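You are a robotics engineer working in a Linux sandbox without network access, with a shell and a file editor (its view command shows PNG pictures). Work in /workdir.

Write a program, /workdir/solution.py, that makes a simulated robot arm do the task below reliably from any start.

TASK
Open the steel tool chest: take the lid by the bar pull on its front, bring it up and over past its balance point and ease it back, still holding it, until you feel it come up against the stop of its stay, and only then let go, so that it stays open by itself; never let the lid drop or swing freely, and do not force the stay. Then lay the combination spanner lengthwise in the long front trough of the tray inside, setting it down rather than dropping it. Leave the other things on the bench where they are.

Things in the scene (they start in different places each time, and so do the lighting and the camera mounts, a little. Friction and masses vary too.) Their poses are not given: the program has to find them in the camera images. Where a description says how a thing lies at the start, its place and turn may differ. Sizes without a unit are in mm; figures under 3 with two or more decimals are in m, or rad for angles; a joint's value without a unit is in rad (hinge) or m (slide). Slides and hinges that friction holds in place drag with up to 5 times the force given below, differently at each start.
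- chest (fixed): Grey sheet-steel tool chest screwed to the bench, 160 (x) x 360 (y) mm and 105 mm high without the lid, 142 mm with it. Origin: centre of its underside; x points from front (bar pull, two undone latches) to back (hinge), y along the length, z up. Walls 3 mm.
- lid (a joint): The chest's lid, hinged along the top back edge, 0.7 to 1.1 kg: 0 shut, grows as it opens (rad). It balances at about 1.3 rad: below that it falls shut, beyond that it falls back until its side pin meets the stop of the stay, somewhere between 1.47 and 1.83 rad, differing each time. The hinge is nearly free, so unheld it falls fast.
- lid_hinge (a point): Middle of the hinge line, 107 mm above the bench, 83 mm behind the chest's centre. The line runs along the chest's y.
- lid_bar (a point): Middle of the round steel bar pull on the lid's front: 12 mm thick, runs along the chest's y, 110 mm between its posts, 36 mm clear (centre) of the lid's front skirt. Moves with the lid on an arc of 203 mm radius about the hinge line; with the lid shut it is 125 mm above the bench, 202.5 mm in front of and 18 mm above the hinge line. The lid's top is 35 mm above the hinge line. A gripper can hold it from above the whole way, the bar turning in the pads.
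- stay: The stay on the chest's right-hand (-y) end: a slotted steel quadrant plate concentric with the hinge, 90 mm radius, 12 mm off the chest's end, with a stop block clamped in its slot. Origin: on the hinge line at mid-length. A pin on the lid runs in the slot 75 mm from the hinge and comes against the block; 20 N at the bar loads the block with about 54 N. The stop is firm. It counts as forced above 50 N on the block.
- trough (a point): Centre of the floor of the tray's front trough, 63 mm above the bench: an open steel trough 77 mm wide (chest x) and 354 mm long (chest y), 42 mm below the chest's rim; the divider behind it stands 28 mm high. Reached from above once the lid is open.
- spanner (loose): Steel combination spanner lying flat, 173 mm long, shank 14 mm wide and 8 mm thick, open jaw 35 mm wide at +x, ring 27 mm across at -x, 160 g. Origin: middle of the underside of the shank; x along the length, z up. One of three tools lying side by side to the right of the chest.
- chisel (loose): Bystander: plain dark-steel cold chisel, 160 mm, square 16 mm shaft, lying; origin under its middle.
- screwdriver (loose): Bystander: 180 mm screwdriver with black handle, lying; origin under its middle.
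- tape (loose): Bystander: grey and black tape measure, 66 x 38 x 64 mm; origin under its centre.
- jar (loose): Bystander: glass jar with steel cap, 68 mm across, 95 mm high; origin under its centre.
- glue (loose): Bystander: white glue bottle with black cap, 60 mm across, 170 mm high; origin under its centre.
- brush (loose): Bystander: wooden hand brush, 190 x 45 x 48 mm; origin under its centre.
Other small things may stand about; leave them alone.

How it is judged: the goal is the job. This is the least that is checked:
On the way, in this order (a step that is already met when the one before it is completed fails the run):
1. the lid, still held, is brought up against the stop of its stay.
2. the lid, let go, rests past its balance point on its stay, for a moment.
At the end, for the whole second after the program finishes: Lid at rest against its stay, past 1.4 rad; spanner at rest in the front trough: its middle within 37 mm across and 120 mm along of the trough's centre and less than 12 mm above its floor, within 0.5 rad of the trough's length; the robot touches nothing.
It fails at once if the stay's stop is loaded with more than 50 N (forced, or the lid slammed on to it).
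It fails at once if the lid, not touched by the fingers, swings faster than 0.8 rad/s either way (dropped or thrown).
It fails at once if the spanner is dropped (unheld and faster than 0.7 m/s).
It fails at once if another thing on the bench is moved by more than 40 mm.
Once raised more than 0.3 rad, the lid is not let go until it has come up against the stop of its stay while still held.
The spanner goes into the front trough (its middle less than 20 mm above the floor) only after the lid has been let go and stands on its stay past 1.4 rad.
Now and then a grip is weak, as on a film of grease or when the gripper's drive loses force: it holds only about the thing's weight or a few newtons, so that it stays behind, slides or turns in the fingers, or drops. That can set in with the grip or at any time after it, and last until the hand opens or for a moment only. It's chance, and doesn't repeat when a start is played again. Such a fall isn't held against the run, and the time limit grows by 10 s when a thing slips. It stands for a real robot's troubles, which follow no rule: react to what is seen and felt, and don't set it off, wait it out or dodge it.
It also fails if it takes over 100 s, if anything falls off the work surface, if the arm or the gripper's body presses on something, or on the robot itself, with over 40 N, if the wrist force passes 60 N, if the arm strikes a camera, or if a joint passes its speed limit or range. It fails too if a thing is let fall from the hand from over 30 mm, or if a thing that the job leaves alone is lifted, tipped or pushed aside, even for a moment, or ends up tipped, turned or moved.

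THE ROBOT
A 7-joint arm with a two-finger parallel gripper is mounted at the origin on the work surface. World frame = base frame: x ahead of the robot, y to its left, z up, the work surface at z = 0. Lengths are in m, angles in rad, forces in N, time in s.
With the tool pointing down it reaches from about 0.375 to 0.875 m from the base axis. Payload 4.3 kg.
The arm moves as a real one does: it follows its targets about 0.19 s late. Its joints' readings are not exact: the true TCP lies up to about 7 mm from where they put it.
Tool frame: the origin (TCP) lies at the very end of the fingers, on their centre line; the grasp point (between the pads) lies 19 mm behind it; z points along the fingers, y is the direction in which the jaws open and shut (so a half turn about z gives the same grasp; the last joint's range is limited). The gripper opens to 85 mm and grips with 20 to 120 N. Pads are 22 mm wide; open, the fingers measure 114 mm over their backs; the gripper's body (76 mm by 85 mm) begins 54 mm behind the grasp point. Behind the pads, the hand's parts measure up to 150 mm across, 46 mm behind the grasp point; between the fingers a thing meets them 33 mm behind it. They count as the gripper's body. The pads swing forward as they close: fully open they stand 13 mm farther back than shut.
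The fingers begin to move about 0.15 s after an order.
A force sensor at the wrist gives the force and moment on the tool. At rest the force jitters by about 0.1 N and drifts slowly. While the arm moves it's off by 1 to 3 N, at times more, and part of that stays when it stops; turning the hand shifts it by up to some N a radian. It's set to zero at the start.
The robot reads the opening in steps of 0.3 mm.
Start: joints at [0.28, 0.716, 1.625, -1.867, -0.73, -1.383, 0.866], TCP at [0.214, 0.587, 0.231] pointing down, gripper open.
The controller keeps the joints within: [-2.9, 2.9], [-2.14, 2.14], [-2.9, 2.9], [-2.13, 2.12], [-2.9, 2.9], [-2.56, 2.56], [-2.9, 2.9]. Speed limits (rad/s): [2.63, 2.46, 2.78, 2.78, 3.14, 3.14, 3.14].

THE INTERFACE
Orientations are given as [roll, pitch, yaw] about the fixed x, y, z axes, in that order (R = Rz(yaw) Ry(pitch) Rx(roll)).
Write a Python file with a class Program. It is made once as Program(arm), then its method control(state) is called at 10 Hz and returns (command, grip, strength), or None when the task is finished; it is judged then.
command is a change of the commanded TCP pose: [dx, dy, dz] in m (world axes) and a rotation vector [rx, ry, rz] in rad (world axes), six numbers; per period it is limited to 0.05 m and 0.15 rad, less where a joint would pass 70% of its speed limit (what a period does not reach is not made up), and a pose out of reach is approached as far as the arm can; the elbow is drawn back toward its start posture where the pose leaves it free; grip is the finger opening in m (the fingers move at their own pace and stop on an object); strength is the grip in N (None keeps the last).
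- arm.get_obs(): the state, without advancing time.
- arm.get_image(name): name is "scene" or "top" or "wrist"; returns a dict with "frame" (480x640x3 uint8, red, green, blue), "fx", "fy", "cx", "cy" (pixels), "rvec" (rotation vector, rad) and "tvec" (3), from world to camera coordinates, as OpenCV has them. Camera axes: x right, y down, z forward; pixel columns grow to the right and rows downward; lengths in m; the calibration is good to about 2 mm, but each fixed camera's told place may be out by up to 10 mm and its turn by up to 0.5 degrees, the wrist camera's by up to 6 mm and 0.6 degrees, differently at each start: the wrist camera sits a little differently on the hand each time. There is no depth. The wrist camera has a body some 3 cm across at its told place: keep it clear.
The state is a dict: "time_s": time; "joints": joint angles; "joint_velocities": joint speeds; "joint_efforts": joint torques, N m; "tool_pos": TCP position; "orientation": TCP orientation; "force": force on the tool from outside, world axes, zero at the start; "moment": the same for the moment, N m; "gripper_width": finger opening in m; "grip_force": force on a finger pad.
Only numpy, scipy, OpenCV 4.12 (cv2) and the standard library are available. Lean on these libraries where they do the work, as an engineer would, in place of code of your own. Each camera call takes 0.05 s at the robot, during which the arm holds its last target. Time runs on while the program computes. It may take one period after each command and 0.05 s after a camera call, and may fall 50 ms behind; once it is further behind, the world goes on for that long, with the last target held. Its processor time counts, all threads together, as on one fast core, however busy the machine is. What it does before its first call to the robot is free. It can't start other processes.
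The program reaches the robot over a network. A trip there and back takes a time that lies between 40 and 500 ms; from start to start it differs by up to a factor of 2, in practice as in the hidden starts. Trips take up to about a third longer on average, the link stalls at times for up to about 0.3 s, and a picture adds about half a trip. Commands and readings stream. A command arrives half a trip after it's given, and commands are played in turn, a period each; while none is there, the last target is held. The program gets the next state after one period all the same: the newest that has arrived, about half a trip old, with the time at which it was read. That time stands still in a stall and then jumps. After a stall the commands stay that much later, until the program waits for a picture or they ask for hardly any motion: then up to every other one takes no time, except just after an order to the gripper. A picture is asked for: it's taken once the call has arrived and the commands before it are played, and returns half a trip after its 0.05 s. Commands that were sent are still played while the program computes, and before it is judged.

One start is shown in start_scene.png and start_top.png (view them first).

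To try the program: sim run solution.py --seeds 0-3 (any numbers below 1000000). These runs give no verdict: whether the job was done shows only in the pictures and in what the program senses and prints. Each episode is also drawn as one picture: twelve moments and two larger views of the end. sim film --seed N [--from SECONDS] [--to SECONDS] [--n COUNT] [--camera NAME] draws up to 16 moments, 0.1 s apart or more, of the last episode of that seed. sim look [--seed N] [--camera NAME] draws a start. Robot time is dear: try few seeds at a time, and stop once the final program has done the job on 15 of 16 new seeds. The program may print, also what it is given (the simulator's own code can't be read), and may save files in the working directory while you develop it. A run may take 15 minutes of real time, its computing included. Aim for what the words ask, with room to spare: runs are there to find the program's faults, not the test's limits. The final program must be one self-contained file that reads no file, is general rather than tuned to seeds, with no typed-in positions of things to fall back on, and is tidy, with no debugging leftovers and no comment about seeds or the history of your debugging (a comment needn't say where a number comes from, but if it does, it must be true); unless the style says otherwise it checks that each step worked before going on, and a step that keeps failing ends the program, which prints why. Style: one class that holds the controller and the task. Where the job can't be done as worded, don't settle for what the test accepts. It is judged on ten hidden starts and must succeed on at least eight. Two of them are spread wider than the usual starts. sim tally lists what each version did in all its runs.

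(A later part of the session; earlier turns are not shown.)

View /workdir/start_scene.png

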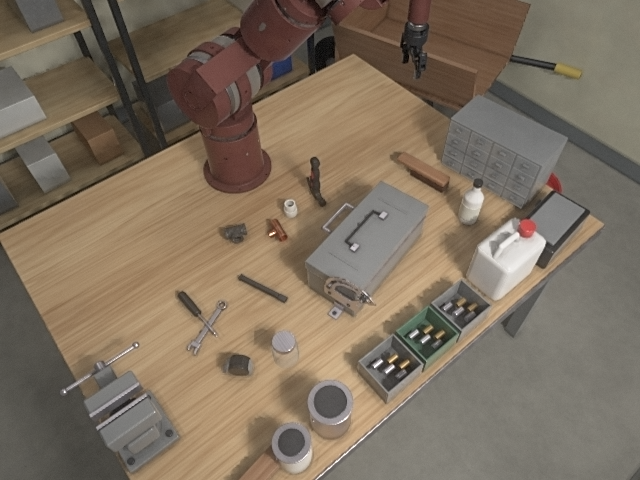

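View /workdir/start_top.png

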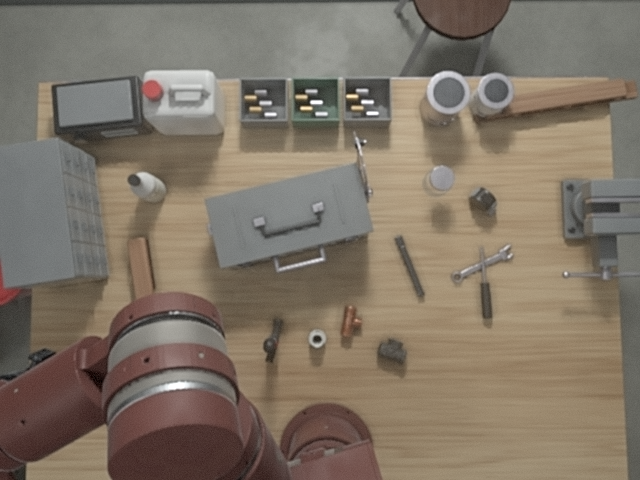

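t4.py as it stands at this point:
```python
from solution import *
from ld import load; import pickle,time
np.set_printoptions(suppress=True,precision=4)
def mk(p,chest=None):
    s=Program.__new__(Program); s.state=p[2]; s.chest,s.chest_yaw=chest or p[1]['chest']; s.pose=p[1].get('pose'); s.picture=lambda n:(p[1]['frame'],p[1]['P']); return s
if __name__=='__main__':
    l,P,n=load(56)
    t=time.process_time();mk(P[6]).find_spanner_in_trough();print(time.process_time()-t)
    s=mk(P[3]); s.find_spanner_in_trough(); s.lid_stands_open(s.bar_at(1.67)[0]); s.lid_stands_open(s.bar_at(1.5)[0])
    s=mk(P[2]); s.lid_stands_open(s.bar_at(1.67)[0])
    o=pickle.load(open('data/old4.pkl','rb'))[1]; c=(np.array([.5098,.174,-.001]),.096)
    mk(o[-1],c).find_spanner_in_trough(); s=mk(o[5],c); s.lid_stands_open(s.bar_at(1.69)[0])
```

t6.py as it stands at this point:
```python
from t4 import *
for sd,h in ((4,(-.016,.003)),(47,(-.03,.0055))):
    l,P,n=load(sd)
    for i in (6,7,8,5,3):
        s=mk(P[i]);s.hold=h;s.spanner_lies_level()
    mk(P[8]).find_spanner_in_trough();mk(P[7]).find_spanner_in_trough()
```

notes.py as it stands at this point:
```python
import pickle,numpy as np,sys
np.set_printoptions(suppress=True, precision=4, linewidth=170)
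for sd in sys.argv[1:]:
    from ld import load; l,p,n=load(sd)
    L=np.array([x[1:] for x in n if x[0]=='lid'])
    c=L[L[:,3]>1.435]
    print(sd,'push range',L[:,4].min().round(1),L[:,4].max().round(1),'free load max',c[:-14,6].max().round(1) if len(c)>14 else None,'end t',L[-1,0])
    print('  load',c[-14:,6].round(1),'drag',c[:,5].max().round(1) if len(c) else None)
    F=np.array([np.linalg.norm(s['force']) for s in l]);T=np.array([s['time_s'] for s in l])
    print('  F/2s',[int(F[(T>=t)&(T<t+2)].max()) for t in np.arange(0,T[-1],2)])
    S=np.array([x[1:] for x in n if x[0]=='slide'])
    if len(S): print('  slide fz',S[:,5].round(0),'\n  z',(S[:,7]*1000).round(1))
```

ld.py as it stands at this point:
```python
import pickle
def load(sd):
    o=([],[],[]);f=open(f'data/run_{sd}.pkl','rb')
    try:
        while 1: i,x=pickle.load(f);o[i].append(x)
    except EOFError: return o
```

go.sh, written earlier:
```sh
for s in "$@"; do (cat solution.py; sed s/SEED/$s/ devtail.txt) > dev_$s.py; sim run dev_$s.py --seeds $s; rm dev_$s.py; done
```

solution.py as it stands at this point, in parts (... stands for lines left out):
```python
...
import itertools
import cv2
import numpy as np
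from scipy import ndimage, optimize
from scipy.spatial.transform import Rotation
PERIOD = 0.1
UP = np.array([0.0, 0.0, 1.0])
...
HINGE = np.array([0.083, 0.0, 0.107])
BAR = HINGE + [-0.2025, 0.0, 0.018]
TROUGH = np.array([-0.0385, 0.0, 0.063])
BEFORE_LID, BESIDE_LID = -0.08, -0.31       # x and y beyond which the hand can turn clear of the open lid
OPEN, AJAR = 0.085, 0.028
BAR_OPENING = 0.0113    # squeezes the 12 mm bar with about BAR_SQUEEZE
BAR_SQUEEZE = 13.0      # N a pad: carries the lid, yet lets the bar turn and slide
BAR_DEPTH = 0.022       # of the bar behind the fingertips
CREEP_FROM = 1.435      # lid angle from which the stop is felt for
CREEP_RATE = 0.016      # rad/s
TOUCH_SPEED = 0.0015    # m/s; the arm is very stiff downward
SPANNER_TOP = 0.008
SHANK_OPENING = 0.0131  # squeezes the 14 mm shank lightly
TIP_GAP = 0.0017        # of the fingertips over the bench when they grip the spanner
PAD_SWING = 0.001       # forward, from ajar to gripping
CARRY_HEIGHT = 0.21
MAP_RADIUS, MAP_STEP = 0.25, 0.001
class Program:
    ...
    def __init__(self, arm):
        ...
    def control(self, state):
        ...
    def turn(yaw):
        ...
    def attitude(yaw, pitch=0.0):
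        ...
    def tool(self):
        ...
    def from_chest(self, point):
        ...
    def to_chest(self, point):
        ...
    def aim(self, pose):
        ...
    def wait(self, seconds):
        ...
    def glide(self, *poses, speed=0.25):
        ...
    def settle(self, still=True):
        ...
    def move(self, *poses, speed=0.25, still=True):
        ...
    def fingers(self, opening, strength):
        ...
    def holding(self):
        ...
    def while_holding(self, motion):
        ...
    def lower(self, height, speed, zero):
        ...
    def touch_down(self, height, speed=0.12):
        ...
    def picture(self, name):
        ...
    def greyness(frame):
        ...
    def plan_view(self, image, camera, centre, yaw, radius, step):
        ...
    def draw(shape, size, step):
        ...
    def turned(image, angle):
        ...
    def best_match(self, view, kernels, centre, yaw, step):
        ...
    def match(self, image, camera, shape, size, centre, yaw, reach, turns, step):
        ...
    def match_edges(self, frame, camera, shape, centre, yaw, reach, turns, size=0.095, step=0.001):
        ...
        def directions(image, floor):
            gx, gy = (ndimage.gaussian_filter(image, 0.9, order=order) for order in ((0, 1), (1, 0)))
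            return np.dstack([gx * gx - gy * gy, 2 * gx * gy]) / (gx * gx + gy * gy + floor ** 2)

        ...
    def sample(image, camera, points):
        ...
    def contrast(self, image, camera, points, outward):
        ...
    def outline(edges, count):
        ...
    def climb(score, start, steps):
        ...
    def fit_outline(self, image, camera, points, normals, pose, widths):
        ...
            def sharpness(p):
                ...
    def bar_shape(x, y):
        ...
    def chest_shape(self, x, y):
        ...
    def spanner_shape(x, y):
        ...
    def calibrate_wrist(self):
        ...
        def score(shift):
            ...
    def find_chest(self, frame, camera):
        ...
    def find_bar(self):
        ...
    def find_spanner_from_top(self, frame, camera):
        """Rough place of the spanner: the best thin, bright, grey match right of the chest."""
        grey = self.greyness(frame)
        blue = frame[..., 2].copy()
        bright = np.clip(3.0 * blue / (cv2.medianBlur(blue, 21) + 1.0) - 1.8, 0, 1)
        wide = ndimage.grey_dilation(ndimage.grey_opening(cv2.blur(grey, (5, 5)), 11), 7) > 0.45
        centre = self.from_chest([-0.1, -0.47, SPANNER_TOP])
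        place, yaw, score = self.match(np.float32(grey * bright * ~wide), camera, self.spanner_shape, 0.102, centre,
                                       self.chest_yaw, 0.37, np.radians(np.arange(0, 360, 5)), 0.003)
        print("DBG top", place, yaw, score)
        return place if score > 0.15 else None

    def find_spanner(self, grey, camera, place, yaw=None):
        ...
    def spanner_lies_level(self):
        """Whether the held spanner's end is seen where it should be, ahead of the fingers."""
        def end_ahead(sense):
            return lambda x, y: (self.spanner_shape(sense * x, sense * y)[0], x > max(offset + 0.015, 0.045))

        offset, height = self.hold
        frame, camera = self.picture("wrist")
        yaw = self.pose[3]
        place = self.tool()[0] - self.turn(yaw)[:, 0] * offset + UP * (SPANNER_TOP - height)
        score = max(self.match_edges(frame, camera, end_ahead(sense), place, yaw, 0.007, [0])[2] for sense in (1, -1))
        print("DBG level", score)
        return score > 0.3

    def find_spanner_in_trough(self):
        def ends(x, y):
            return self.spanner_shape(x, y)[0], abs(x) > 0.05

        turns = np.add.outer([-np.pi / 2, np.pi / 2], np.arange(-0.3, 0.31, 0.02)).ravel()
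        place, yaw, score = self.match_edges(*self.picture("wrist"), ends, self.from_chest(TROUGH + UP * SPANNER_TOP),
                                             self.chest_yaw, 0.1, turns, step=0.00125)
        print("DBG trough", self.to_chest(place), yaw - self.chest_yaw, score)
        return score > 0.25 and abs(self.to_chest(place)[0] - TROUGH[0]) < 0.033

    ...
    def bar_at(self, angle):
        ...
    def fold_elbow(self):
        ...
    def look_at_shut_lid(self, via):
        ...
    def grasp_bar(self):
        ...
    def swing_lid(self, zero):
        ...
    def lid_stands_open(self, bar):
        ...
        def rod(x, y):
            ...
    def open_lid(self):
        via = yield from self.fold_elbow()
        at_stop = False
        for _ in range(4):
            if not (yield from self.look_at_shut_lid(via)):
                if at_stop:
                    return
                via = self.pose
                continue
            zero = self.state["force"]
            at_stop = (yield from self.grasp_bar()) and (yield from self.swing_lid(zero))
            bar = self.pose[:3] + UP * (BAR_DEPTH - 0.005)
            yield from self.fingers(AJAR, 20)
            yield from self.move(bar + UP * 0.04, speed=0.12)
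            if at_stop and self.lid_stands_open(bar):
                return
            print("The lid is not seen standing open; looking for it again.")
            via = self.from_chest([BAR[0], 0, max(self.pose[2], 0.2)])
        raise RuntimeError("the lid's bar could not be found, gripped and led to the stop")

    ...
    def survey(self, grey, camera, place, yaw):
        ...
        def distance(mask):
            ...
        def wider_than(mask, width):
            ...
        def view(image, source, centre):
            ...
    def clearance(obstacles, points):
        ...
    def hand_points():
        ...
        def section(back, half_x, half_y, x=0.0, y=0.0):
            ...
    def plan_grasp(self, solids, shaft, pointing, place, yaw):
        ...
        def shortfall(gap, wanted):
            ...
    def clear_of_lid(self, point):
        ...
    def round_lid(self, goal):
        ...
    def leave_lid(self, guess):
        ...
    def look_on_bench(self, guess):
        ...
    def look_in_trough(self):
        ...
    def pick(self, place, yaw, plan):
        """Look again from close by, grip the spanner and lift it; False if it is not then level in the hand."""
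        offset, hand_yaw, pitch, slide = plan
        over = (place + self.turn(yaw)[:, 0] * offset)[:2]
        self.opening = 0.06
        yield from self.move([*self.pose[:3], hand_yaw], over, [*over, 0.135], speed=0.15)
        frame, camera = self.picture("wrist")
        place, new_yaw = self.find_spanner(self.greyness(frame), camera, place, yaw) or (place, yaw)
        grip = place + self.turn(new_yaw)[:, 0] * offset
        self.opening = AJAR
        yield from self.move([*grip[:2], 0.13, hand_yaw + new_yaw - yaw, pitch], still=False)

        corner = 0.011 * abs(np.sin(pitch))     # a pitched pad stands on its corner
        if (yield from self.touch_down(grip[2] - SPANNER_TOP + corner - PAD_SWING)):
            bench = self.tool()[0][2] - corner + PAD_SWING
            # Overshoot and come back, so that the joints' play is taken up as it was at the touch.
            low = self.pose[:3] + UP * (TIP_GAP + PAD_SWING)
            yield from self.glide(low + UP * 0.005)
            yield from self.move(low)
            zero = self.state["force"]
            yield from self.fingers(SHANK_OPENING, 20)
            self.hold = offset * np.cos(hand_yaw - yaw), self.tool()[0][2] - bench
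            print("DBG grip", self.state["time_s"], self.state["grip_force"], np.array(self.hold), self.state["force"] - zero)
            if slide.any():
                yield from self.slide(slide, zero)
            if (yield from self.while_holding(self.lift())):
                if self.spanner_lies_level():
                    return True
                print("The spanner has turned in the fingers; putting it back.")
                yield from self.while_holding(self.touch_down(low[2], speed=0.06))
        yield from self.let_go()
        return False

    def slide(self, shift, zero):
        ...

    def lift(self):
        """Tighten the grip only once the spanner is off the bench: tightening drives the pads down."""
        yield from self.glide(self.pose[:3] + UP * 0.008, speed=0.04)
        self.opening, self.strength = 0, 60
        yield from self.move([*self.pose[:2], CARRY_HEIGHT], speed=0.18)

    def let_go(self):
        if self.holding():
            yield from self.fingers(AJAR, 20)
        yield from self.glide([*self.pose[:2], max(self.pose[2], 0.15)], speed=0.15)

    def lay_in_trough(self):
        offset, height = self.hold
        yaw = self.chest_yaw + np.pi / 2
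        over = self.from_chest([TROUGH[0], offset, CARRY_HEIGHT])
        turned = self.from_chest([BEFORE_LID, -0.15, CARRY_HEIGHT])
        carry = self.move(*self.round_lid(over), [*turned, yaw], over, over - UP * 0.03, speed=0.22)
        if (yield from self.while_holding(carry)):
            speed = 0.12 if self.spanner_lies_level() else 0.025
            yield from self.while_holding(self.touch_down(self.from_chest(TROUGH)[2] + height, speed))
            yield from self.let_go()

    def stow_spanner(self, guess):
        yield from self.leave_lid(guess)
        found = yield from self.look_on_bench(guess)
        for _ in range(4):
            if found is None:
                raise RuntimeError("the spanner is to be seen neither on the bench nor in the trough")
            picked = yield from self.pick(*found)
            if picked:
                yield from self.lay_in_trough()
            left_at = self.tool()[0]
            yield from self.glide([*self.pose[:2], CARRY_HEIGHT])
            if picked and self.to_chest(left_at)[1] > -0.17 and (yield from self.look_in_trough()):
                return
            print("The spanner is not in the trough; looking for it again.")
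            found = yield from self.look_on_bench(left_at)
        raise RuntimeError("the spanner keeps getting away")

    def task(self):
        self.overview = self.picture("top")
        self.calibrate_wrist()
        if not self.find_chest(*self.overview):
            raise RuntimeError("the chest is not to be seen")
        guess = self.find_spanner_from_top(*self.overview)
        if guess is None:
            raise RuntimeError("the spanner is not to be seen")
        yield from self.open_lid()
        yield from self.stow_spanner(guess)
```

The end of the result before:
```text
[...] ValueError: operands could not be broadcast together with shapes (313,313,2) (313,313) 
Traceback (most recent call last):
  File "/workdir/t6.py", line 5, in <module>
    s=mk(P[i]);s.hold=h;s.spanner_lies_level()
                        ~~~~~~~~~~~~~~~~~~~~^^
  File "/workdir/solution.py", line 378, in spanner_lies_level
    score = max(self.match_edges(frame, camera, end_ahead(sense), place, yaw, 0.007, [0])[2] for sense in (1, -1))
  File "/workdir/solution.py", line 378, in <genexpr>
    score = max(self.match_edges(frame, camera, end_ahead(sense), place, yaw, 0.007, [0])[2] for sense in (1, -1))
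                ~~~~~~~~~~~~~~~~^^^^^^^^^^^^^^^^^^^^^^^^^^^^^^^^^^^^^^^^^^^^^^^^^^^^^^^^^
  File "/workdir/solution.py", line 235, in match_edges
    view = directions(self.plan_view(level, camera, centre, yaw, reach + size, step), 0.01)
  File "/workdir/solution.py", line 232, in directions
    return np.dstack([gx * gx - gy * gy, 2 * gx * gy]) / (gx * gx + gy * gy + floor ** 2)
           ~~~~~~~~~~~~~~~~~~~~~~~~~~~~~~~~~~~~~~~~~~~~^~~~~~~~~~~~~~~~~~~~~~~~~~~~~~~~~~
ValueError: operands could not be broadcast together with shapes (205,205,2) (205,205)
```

```bash
cd /workdir; sed -i 's|/ (gx \* gx + gy \* gy + floor \*\* 2)$|/ (gx * gx + gy * gy + floor ** 2)[..., None]|' solution.py; python3 t4.py; python3 t6.py
```

```text
DBG trough [-0.0373  0.      0.071 ] -1.5707963267948966 0.7160097360610962
0.35435037599999997
DBG trough [-0.076   0.0037  0.071 ] 1.6307963267948966 0.41827696561813354
DBG stands 0.753571093082428 [ 0.0006 -0.0051  0.    ]
DBG stands 0.3562738001346588 [-0.0025  0.0013  0.    ]
DBG stands 0.0 [ 0.0074 -0.0041  0.    ]
DBG trough [ 0.0465 -0.0663  0.071 ] -1.6307963267948964 0.4473723769187927
DBG stands 0.7955533266067505 [ 0.0004 -0.004   0.    ]
DBG level 0.5557349920272827
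DBG level 0.6307377815246582
DBG level 0.39908909797668457
DBG level 0.3152115046977997
DBG level 0.1915234476327896
DBG trough [-0.0372 -0.0013  0.071 ] -1.5707963267948963 0.7141355276107788
DBG trough [-0.0585 -0.055   0.071 ] 1.4707963267948967 0.4039955139160156
DBG level 0.7026658058166504
DBG level 0.7324644327163696
DBG level 0.4976505935192108
DBG level 0.08740764856338501
DBG level 0.3857118487358093
DBG trough [-0.0373  0.      0.071 ] -1.5307963267948963 0.6911442279815674
DBG trough [-0.0735 -0.075   0.071 ] 1.2707963267948965 0.4091547429561615
```

```bash
cd /workdir; python3 - <<'E'
s=open('solution.py').read()
def rep(a,b):
    global s
    assert s.count(a)==1,(s.count(a),a); s=s.replace(a,b)
def between(a,b,new):
    global s
    i=s.index(a); j=s.index(b,i) if b else len(s); s=s[:i]+new+s[j:]
rep("return score > 0.3\n","return score > 0.4\n")
rep("return score > 0.25 and","return score > 0.5 and")
between("    def lay_in_trough","    def task",'''    def lay_in_trough(self):
        """Carry the spanner to the trough and set it down; True if it was felt to meet the floor."""
        offset, height = self.hold
        yaw = self.chest_yaw + np.pi / 2
        over = self.from_chest([TROUGH[0], offset, CARRY_HEIGHT])
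        turned = self.from_chest([BEFORE_LID, -0.15, CARRY_HEIGHT])
        carry = self.move(*self.round_lid(over), [*turned, yaw], over, over - UP * 0.03, speed=0.22)
        if not (yield from self.while_holding(carry)):
            return False
        floor = self.from_chest(TROUGH)[2] + height
        yield from self.while_holding(self.touch_down(floor, 0.12 if self.spanner_lies_level() else 0.025))
        set_down = self.holding() and abs(self.tool()[0][2] - floor) < 0.008
        yield from self.let_go()
        return set_down

    def stow_spanner(self, guess):
        yield from self.leave_lid(guess)
        for _ in range(4):
            found = yield from self.look_on_bench(guess)
            if found is None and (guess := self.find_spanner_from_top(*self.picture("top"))) is not None:
                found = yield from self.look_on_bench(guess)
            if found is None:
                raise RuntimeError("the spanner is to be seen neither on the bench nor in the trough")
            picked = yield from self.pick(*found)
            set_down = picked and (yield from self.lay_in_trough())
            guess = self.tool()[0]
            yield from self.glide([*self.pose[:2], CARRY_HEIGHT], speed=0.15)
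            if picked and self.to_chest(guess)[1] > -0.19 and (yield from self.look_in_trough()):
                print("The spanner lies in the trough." if set_down else "The spanner slipped, but into the trough.")
                return
            if set_down:
                raise RuntimeError("the spanner was set down in the trough but is not seen lying there")
            print("The spanner got away; looking for it again.")
        raise RuntimeError("the spanner keeps getting away")

''')
between("    def let_go","    def lay_in_trough","")
s=s.replace("yield from self.let_go()","yield from self.fingers(AJAR, 20)")
rep("return place if score > 0.15 else None","return place if score > 0.2 else None")
open('solution.py','w').write(s)
E
bash go.sh 1 23 44 49 | grep -v -e drawn -e '1 run' -e 'DBG top' -e 'DBG fit'; python3 notes.py 1 23 44 49; sim tally | tail -5
```

```text
seed 1: ran (67.66 s, 0.78 s of it while the program computed)
  peaks (forces smoothed over 0.04 s; joint_speed as a share of its limit): {'wrist_N': 31.97, 'joint_speed': 0.48}
  printed:
    DBG bar 10.4 [0.5935 0.0845 0.0007] 0.39599093279394654 0.011628000000000001 [-0.5976  1.0904  9.6134]
    Felt the stop at 1.60 rad.
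    DBG stands 0.6822854280471802 [-0.0031 -0.0056  0.    ]
    DBG spanner 36.4167 [ 0.5726 -0.3799  0.008 ] 4.5578560551852565 0.6935845017433167
    DBG plan [0.0671 0.0312 0.0162 0.024  1.4227 0.    ] [0.0065 0.0272 0.    ] [0.2314 0.9729 0.    ]
    DBG spanner 39.85 [ 0.5723 -0.3795  0.0107] 4.564288495290894 0.7473788857460022
    DBG touch 46.0167 [0.0011 0.0009]
    DBG grip 48.4167 15.64743161201477 [-0.024   0.0009] [-1.7591  0.827   9.9646]
    DBG level 0.7698189616203308
    DBG level 0.7274128198623657
    DBG touch 62.5167 [0.0647 0.0015]
    DBG trough [-0.0385 -0.      0.071 ] -1.6107963267948964 0.6298788785934448
    The spanner lies in the trough.
    Done.
seed 23: ran (79.78 s, 0.84 s of it while the program computed)
  peaks (forces smoothed over 0.04 s; joint_speed as a share of its limit): {'wrist_N': 36.26, 'joint_speed': 0.48}
  printed:
    DBG bar 10.4 [0.6039 0.1047 0.0008] 0.10202388423587977 0.011628000000000001 [-2.6156 -0.3481 22.9092]
    Felt the stop at 1.71 rad.
    DBG stands 0.8013013601303101 [-0.0008 -0.0021  0.    ]
    DBG spanner 43.5333 [ 0.4775 -0.3289  0.008 ] 1.51588974175501 0.7786598205566406
    DBG plan [11.8312  0.0308  0.0156 -0.006   1.5158  0.    ] [-0.0385  0.062   0.    ] [-0.0552  0.9985 -0.    ]
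    DBG spanner 47.15 [ 0.479  -0.3271  0.0101] 1.5158340046234127 0.7941507697105408
    DBG touch 55.35 [ 0.0024 -0.0011]
    DBG grip 57.5417 15.41017234325409 [-0.006   0.0012] [-0.364   1.0459  8.7881]
    DBG level 0.5844178199768066
    DBG level 0.6908868551254272
    DBG touch 74.7167 [0.0651 0.0005]
    DBG trough [-0.0373 -0.0012  0.071 ] 1.5707963267948968 0.7211291193962097
    The spanner lies in the trough.
    Done.
seed 44: ran (119.58 s, 1.0 s of it while the program computed)
  peaks (forces smoothed over 0.04 s; joint_speed as a share of its limit): {'wrist_N': 26.14, 'joint_speed': 0.48}
  printed:
    DBG bar 10.9917 [0.5791 0.1704 0.0003] 0.40572793683070796 0.011628000000000001 [-0.6441 -0.0994  8.5771]
    Felt the stop at 1.54 rad.
    DBG stands 0.7590184807777405 [-0.0024 -0.0021  0.    ]
    DBG spanner 33.4667 [ 0.6209 -0.2899  0.008 ] 1.5857029118347832 0.7667891383171082
    DBG plan [ 0.3246  0.0252  0.0156 -0.042   1.5834 -0.35  ] [0. 0. 0.] None
    DBG spanner 37.1917 [ 0.6213 -0.2891  0.01  ] 1.5834161869654686 0.7809500694274902
    DBG touch 45.7583 [ 0.0053 -0.0009]
    DBG grip 47.5583 14.38951089978218 [-0.042   0.0052] [-1.7568 -3.3128 24.3382]
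    DBG level 0.2891366481781006
    The spanner has turned in the fingers; putting it back.
    DBG touch 55.7833 [0.0059 0.0031]
    The spanner got away; looking for it again.
    DBG spanner 61.2833 [ 0.622  -0.2911  0.008 ] 1.5857029118347832 0.7635654807090759
    DBG plan [ 0.3247  0.0298  0.0156 -0.042   1.5853 -0.35  ] [0. 0. 0.] None
    DBG spanner 65.1333 [ 0.6227 -0.2897  0.0085] 1.5853009726718008 0.7899391055107117
    DBG touch 73.9167 [ 0.0057 -0.0014]
    DBG grip 75.6083 13.83026048541069 [-0.042   0.0058] [-1.1354 -5.0146 21.3111]
    DBG level 0.27187201380729675
    The spanner has turned in the fingers; putting it back.
    DBG touch 83.3 [0.0061 0.0034]
    The spanner got away; looking for it again.
    DBG spanner 88.7917 [ 0.6227 -0.2912  0.008 ] 1.5857029118347832 0.7651258111000061
    DBG plan [ 0.3265  0.029   0.0154 -0.042   1.5894 -0.35  ] [0. 0. 0.] None
    DBG spanner 92.4333 [ 0.6234 -0.29    0.0087] 1.5893920873614864 0.7934844493865967
    DBG touch 100.4 [ 0.0049 -0.0005]
    DBG grip 102.7083 14.01528775691986 [-0.042   0.0046] [-1.049   0.5197  8.1009]
    DBG level 0.5423264503479004
    DBG level 0.5370749831199646
    DBG touch 113.6333 [0.0679 0.0012]
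    DBG trough [-0.0373  0.      0.071 ] 1.570796326794897 0.7163889408111572
    The spanner lies in the trough.
    Done.
seed 49: ran (73.46 s, 0.62 s of it while the program computed)
  peaks (forces smoothed over 0.04 s; joint_speed as a share of its limit): {'wrist_N': 27.72, 'joint_speed': 0.48}
  printed:
    DBG bar 10.05 [ 0.5829  0.1915 -0.    ] 0.28460052175923606 0.011628000000000001 [ 2.3403 -3.1247 11.0709]
    Felt the stop at 1.72 rad.
    DBG stands 0.762466311454773 [-0.0001 -0.0032  0.    ]
    DBG spanner 43.075 [ 0.529  -0.2987  0.008 ] 5.624866776461627 0.6700629591941833
    DBG plan [ 0.0348  0.0116  0.02    0.     -0.6563  0.    ] [0. 0. 0.] None
    DBG spanner 46.475 [ 0.5303 -0.2992  0.0107] 5.626923451062666 0.6915098428726196
    DBG touch 53.5667 [ 0.0019 -0.0009]
    DBG grip 55.975 16.03341042995453 [0.     0.0012] [-2.69   -1.4178 15.1111]
    DBG level 0.5702059864997864
    DBG level 0.6436299681663513
    DBG touch 68.2833 [0.0642 0.0024]
    DBG trough [-0.0385 -0.0025  0.071 ] 1.5707963267948968 0.7092921137809753
    The spanner lies in the trough.
    Done.
1 push range -30.1 18.5 free load max 1.1 end t 29.8
  load [-0.1  0.  -0.  -0.1 -0.1 -0.2 -0.2 -0.2  1.2  2.6  4.5  6.3  7.6  8.9] drag 8.7
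  F/2s [1, 1, 2, 2, 2, 33, 21, 24, 20, 23, 15, 10, 10, 7, 9, 10, 4, 4, 3, 1, 1, 1, 2, 12, 10, 4, 1, 3, 3, 3, 2, 17, 3]
  slide fz [10. 10. 10. -1. -1. -2. -1. -2. -2. -2. -2. -2. -2. -2. -2. -2. -2. -2. -2. -2. -1. -1.] 
  z [3.9 3.9 3.9 4.  4.3 4.5 4.4 4.4 4.5 4.6 4.5 4.5 4.5 4.6 4.5 4.5 4.4 4.4 4.4 4.4 4.4 4.4]
23 push range -25.4 19.6 free load max 0.3 end t 36.9
  load [-0.1 -0.1 -0.1  0.   0.  -0.2 -0.1 -0.2  1.3  2.7  4.4  6.   7.4  8.6] drag 8.1
  F/2s [1, 1, 2, 2, 2, 26, 21, 22, 17, 15, 12, 6, 14, 20, 16, 15, 14, 14, 17, 3, 4, 5, 4, 1, 1, 1, 1, 16, 35, 36, 2, 3, 3, 2, 3, 3, 2, 17, 2]
  slide fz [ 9.  9.  9. 28. 34. 36. 20.  8. -1. -2. -2. -2. -2. -2. -2. -2. -2. -2. -2. -2. -2. -2. -2. -2. -2. -2. -2. -2. -2. -2. -2. -2. -2. -2. -2. -2. -2. -2. -2. -2. -2. -2.
 -2. -2. -2. -2. -2. -2. -2. -2. -2. -2.] 
  z [3.6 3.6 3.6 3.5 3.  2.8 2.8 2.9 3.  3.3 4.4 5.5 6.  6.  5.9 5.8 5.4 5.1 4.8 4.4 4.2 4.  3.8 3.6 3.5 3.5 3.6 3.6 3.7 3.9 4.  4.1 4.1 4.2 4.2 4.2 4.2 4.2 4.2 4.2 4.2 4.1
 4.1 4.1 4.1 4.1 4.1 4.1 4.1 4.1 4.1 4.1]
44 push range -25.6 16.4 free load max 0.6 end t 26.8
  load [-0.1 -0.2 -0.3 -0.2 -0.1 -0.3 -0.1  0.9  2.1  3.5  4.8  6.3  7.6  8.7] drag 9.0
  F/2s [1, 1, 1, 1, 1, 27, 20, 24, 19, 16, 12, 11, 9, 11, 3, 2, 2, 1, 1, 1, 1, 1, 14, 25, 16, 1, 1, 11, 13, 1, 1, 1, 1, 1, 1, 1, 11, 22, 2, 1, 2, 10, 1, 1, 1, 1, 0, 1, 1, 1, 8, 8, 2, 2, 2, 2, 13, 1, 1]
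49 push range -27.5 16.3 free load max 0.2 end t 36.7333
  load [-0.2 -0.4 -0.3 -0.1 -0.2 -0.3 -0.3 -0.3  1.1  2.7  4.3  5.8  6.9  8.2] drag 8.3
  F/2s [1, 1, 1, 1, 11, 30, 18, 23, 13, 23, 22, 7, 21, 21, 18, 17, 17, 17, 18, 1, 1, 1, 2, 1, 1, 1, 19, 15, 15, 2, 2, 2, 2, 1, 18, 1]
version 12, dev_1.py: 1 runs, on seeds 1; peak wrist force 32 N, highest fall 0 mm, largest shift of a thing to be left alone 0 mm
version 13, dev_23.py: 1 runs, on seeds 23; peak wrist force 36 N, highest fall 45 mm, largest shift of a thing to be left alone 167 mm
version 14, dev_44.py: 1 runs, on seeds 44; peak wrist force 26 N, highest fall 0 mm, largest shift of a thing to be left alone 0 mm
version 15, dev_49.py: 1 runs, on seeds 49; peak wrist force 28 N, highest fall 0 mm, largest shift of a thing to be left alone 0 mm
The program as it stands hasn't run.
```

```bash
cd /workdir; cat > t7.py <<'E'
from t4 import *
import sys
def surv(sd,i=4):
    l,P,n=load(sd);s=mk(P[i]);s.overview=(P[0][1]['frame'],P[0][1]['P'])
    guess=s.find_spanner_from_top(*s.overview);g=s.greyness(P[i][1]['frame']);cam=P[i][1]['P']
    f=s.find_spanner(g,cam,guess);s.overview_error=guess-f[0]
    r=s.survey(g,cam,*f);solids,thin,fs=s.dbg
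    v=s.plan_view(P[i][1]['frame'][...,::-1],cam,f[0],f[1],.25,.001).copy()
    for (h,d),c in zip(solids,[(0,0,255),(0,255,255),(255,0,255),(0,255,0),(255,255,0),(255,255,255)]):
        v[(d<=0)&(d>-.0015)]=c
    v[thin]=(255,0,0)
    try: s.plan_grasp(*r,*f)
    except RuntimeError as e: print(e)
    v=v[::-1].copy();cv2.putText(v,str(sd),(10,30),0,1,(255,255,255),2)
    return v
if __name__=='__main__':
    im=[surv(int(a)) for a in sys.argv[1:]]
    while len(im)%4: im.append(im[0]*0)
    cv2.imwrite('s.png',np.vstack([np.hstack(im[i:i+4]) for i in range(0,len(im),4)]))
E
python3 t7.py 1 23 44 49 4 47 56 | grep plan; python3 -c "
from ld import load;import cv2,numpy as np
a=[p[1]['frame'][...,::-1] for p in load(23)[1]];b=[p[1]['frame'][...,::-1] for p in load(44)[1]]
cv2.imwrite('m.png',np.vstack([np.hstack(a[4:7]),np.hstack([b[6],b[9],b[12]])]))"; sim film --seed 23 --from 57 --to 66 --n 12 --camera wrist
```

View /workdir/s.png

View /workdir/m.png

```text
DBG plan [0.0731 0.0332 0.0164 0.026  1.4225 0.    ] [0.0065 0.0272 0.    ] [0.2308 0.973  0.    ]
DBG plan [10.9048  0.0276  0.017  -0.002   1.5158  0.    ] [-0.0531  0.0144  0.    ] [-0.0552  0.9985 -0.    ]
DBG plan [ 0.3215  0.024   0.015  -0.04    1.5835 -0.35  ] [0. 0. 0.] None
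DBG plan [ 0.0348  0.0116  0.02    0.     -0.6562  0.    ] [0. 0. 0.] None
DBG plan [0.053  0.014  0.0166 0.016  1.3765 0.    ] [-0.0105  0.026   0.    ] [-0.374   0.9274 -0.    ]
DBG plan [ 0.2808  0.0332  0.0156  0.03    0.1233 -0.35  ] [0. 0. 0.] None
DBG plan [ 0.5835  0.007   0.0166 -0.044   1.0266 -0.35  ] [0.0207 0.0342 0.    ] [-0.4396  0.8982 -0.    ]
picture: /workdir/pics/part_1_23.png
```

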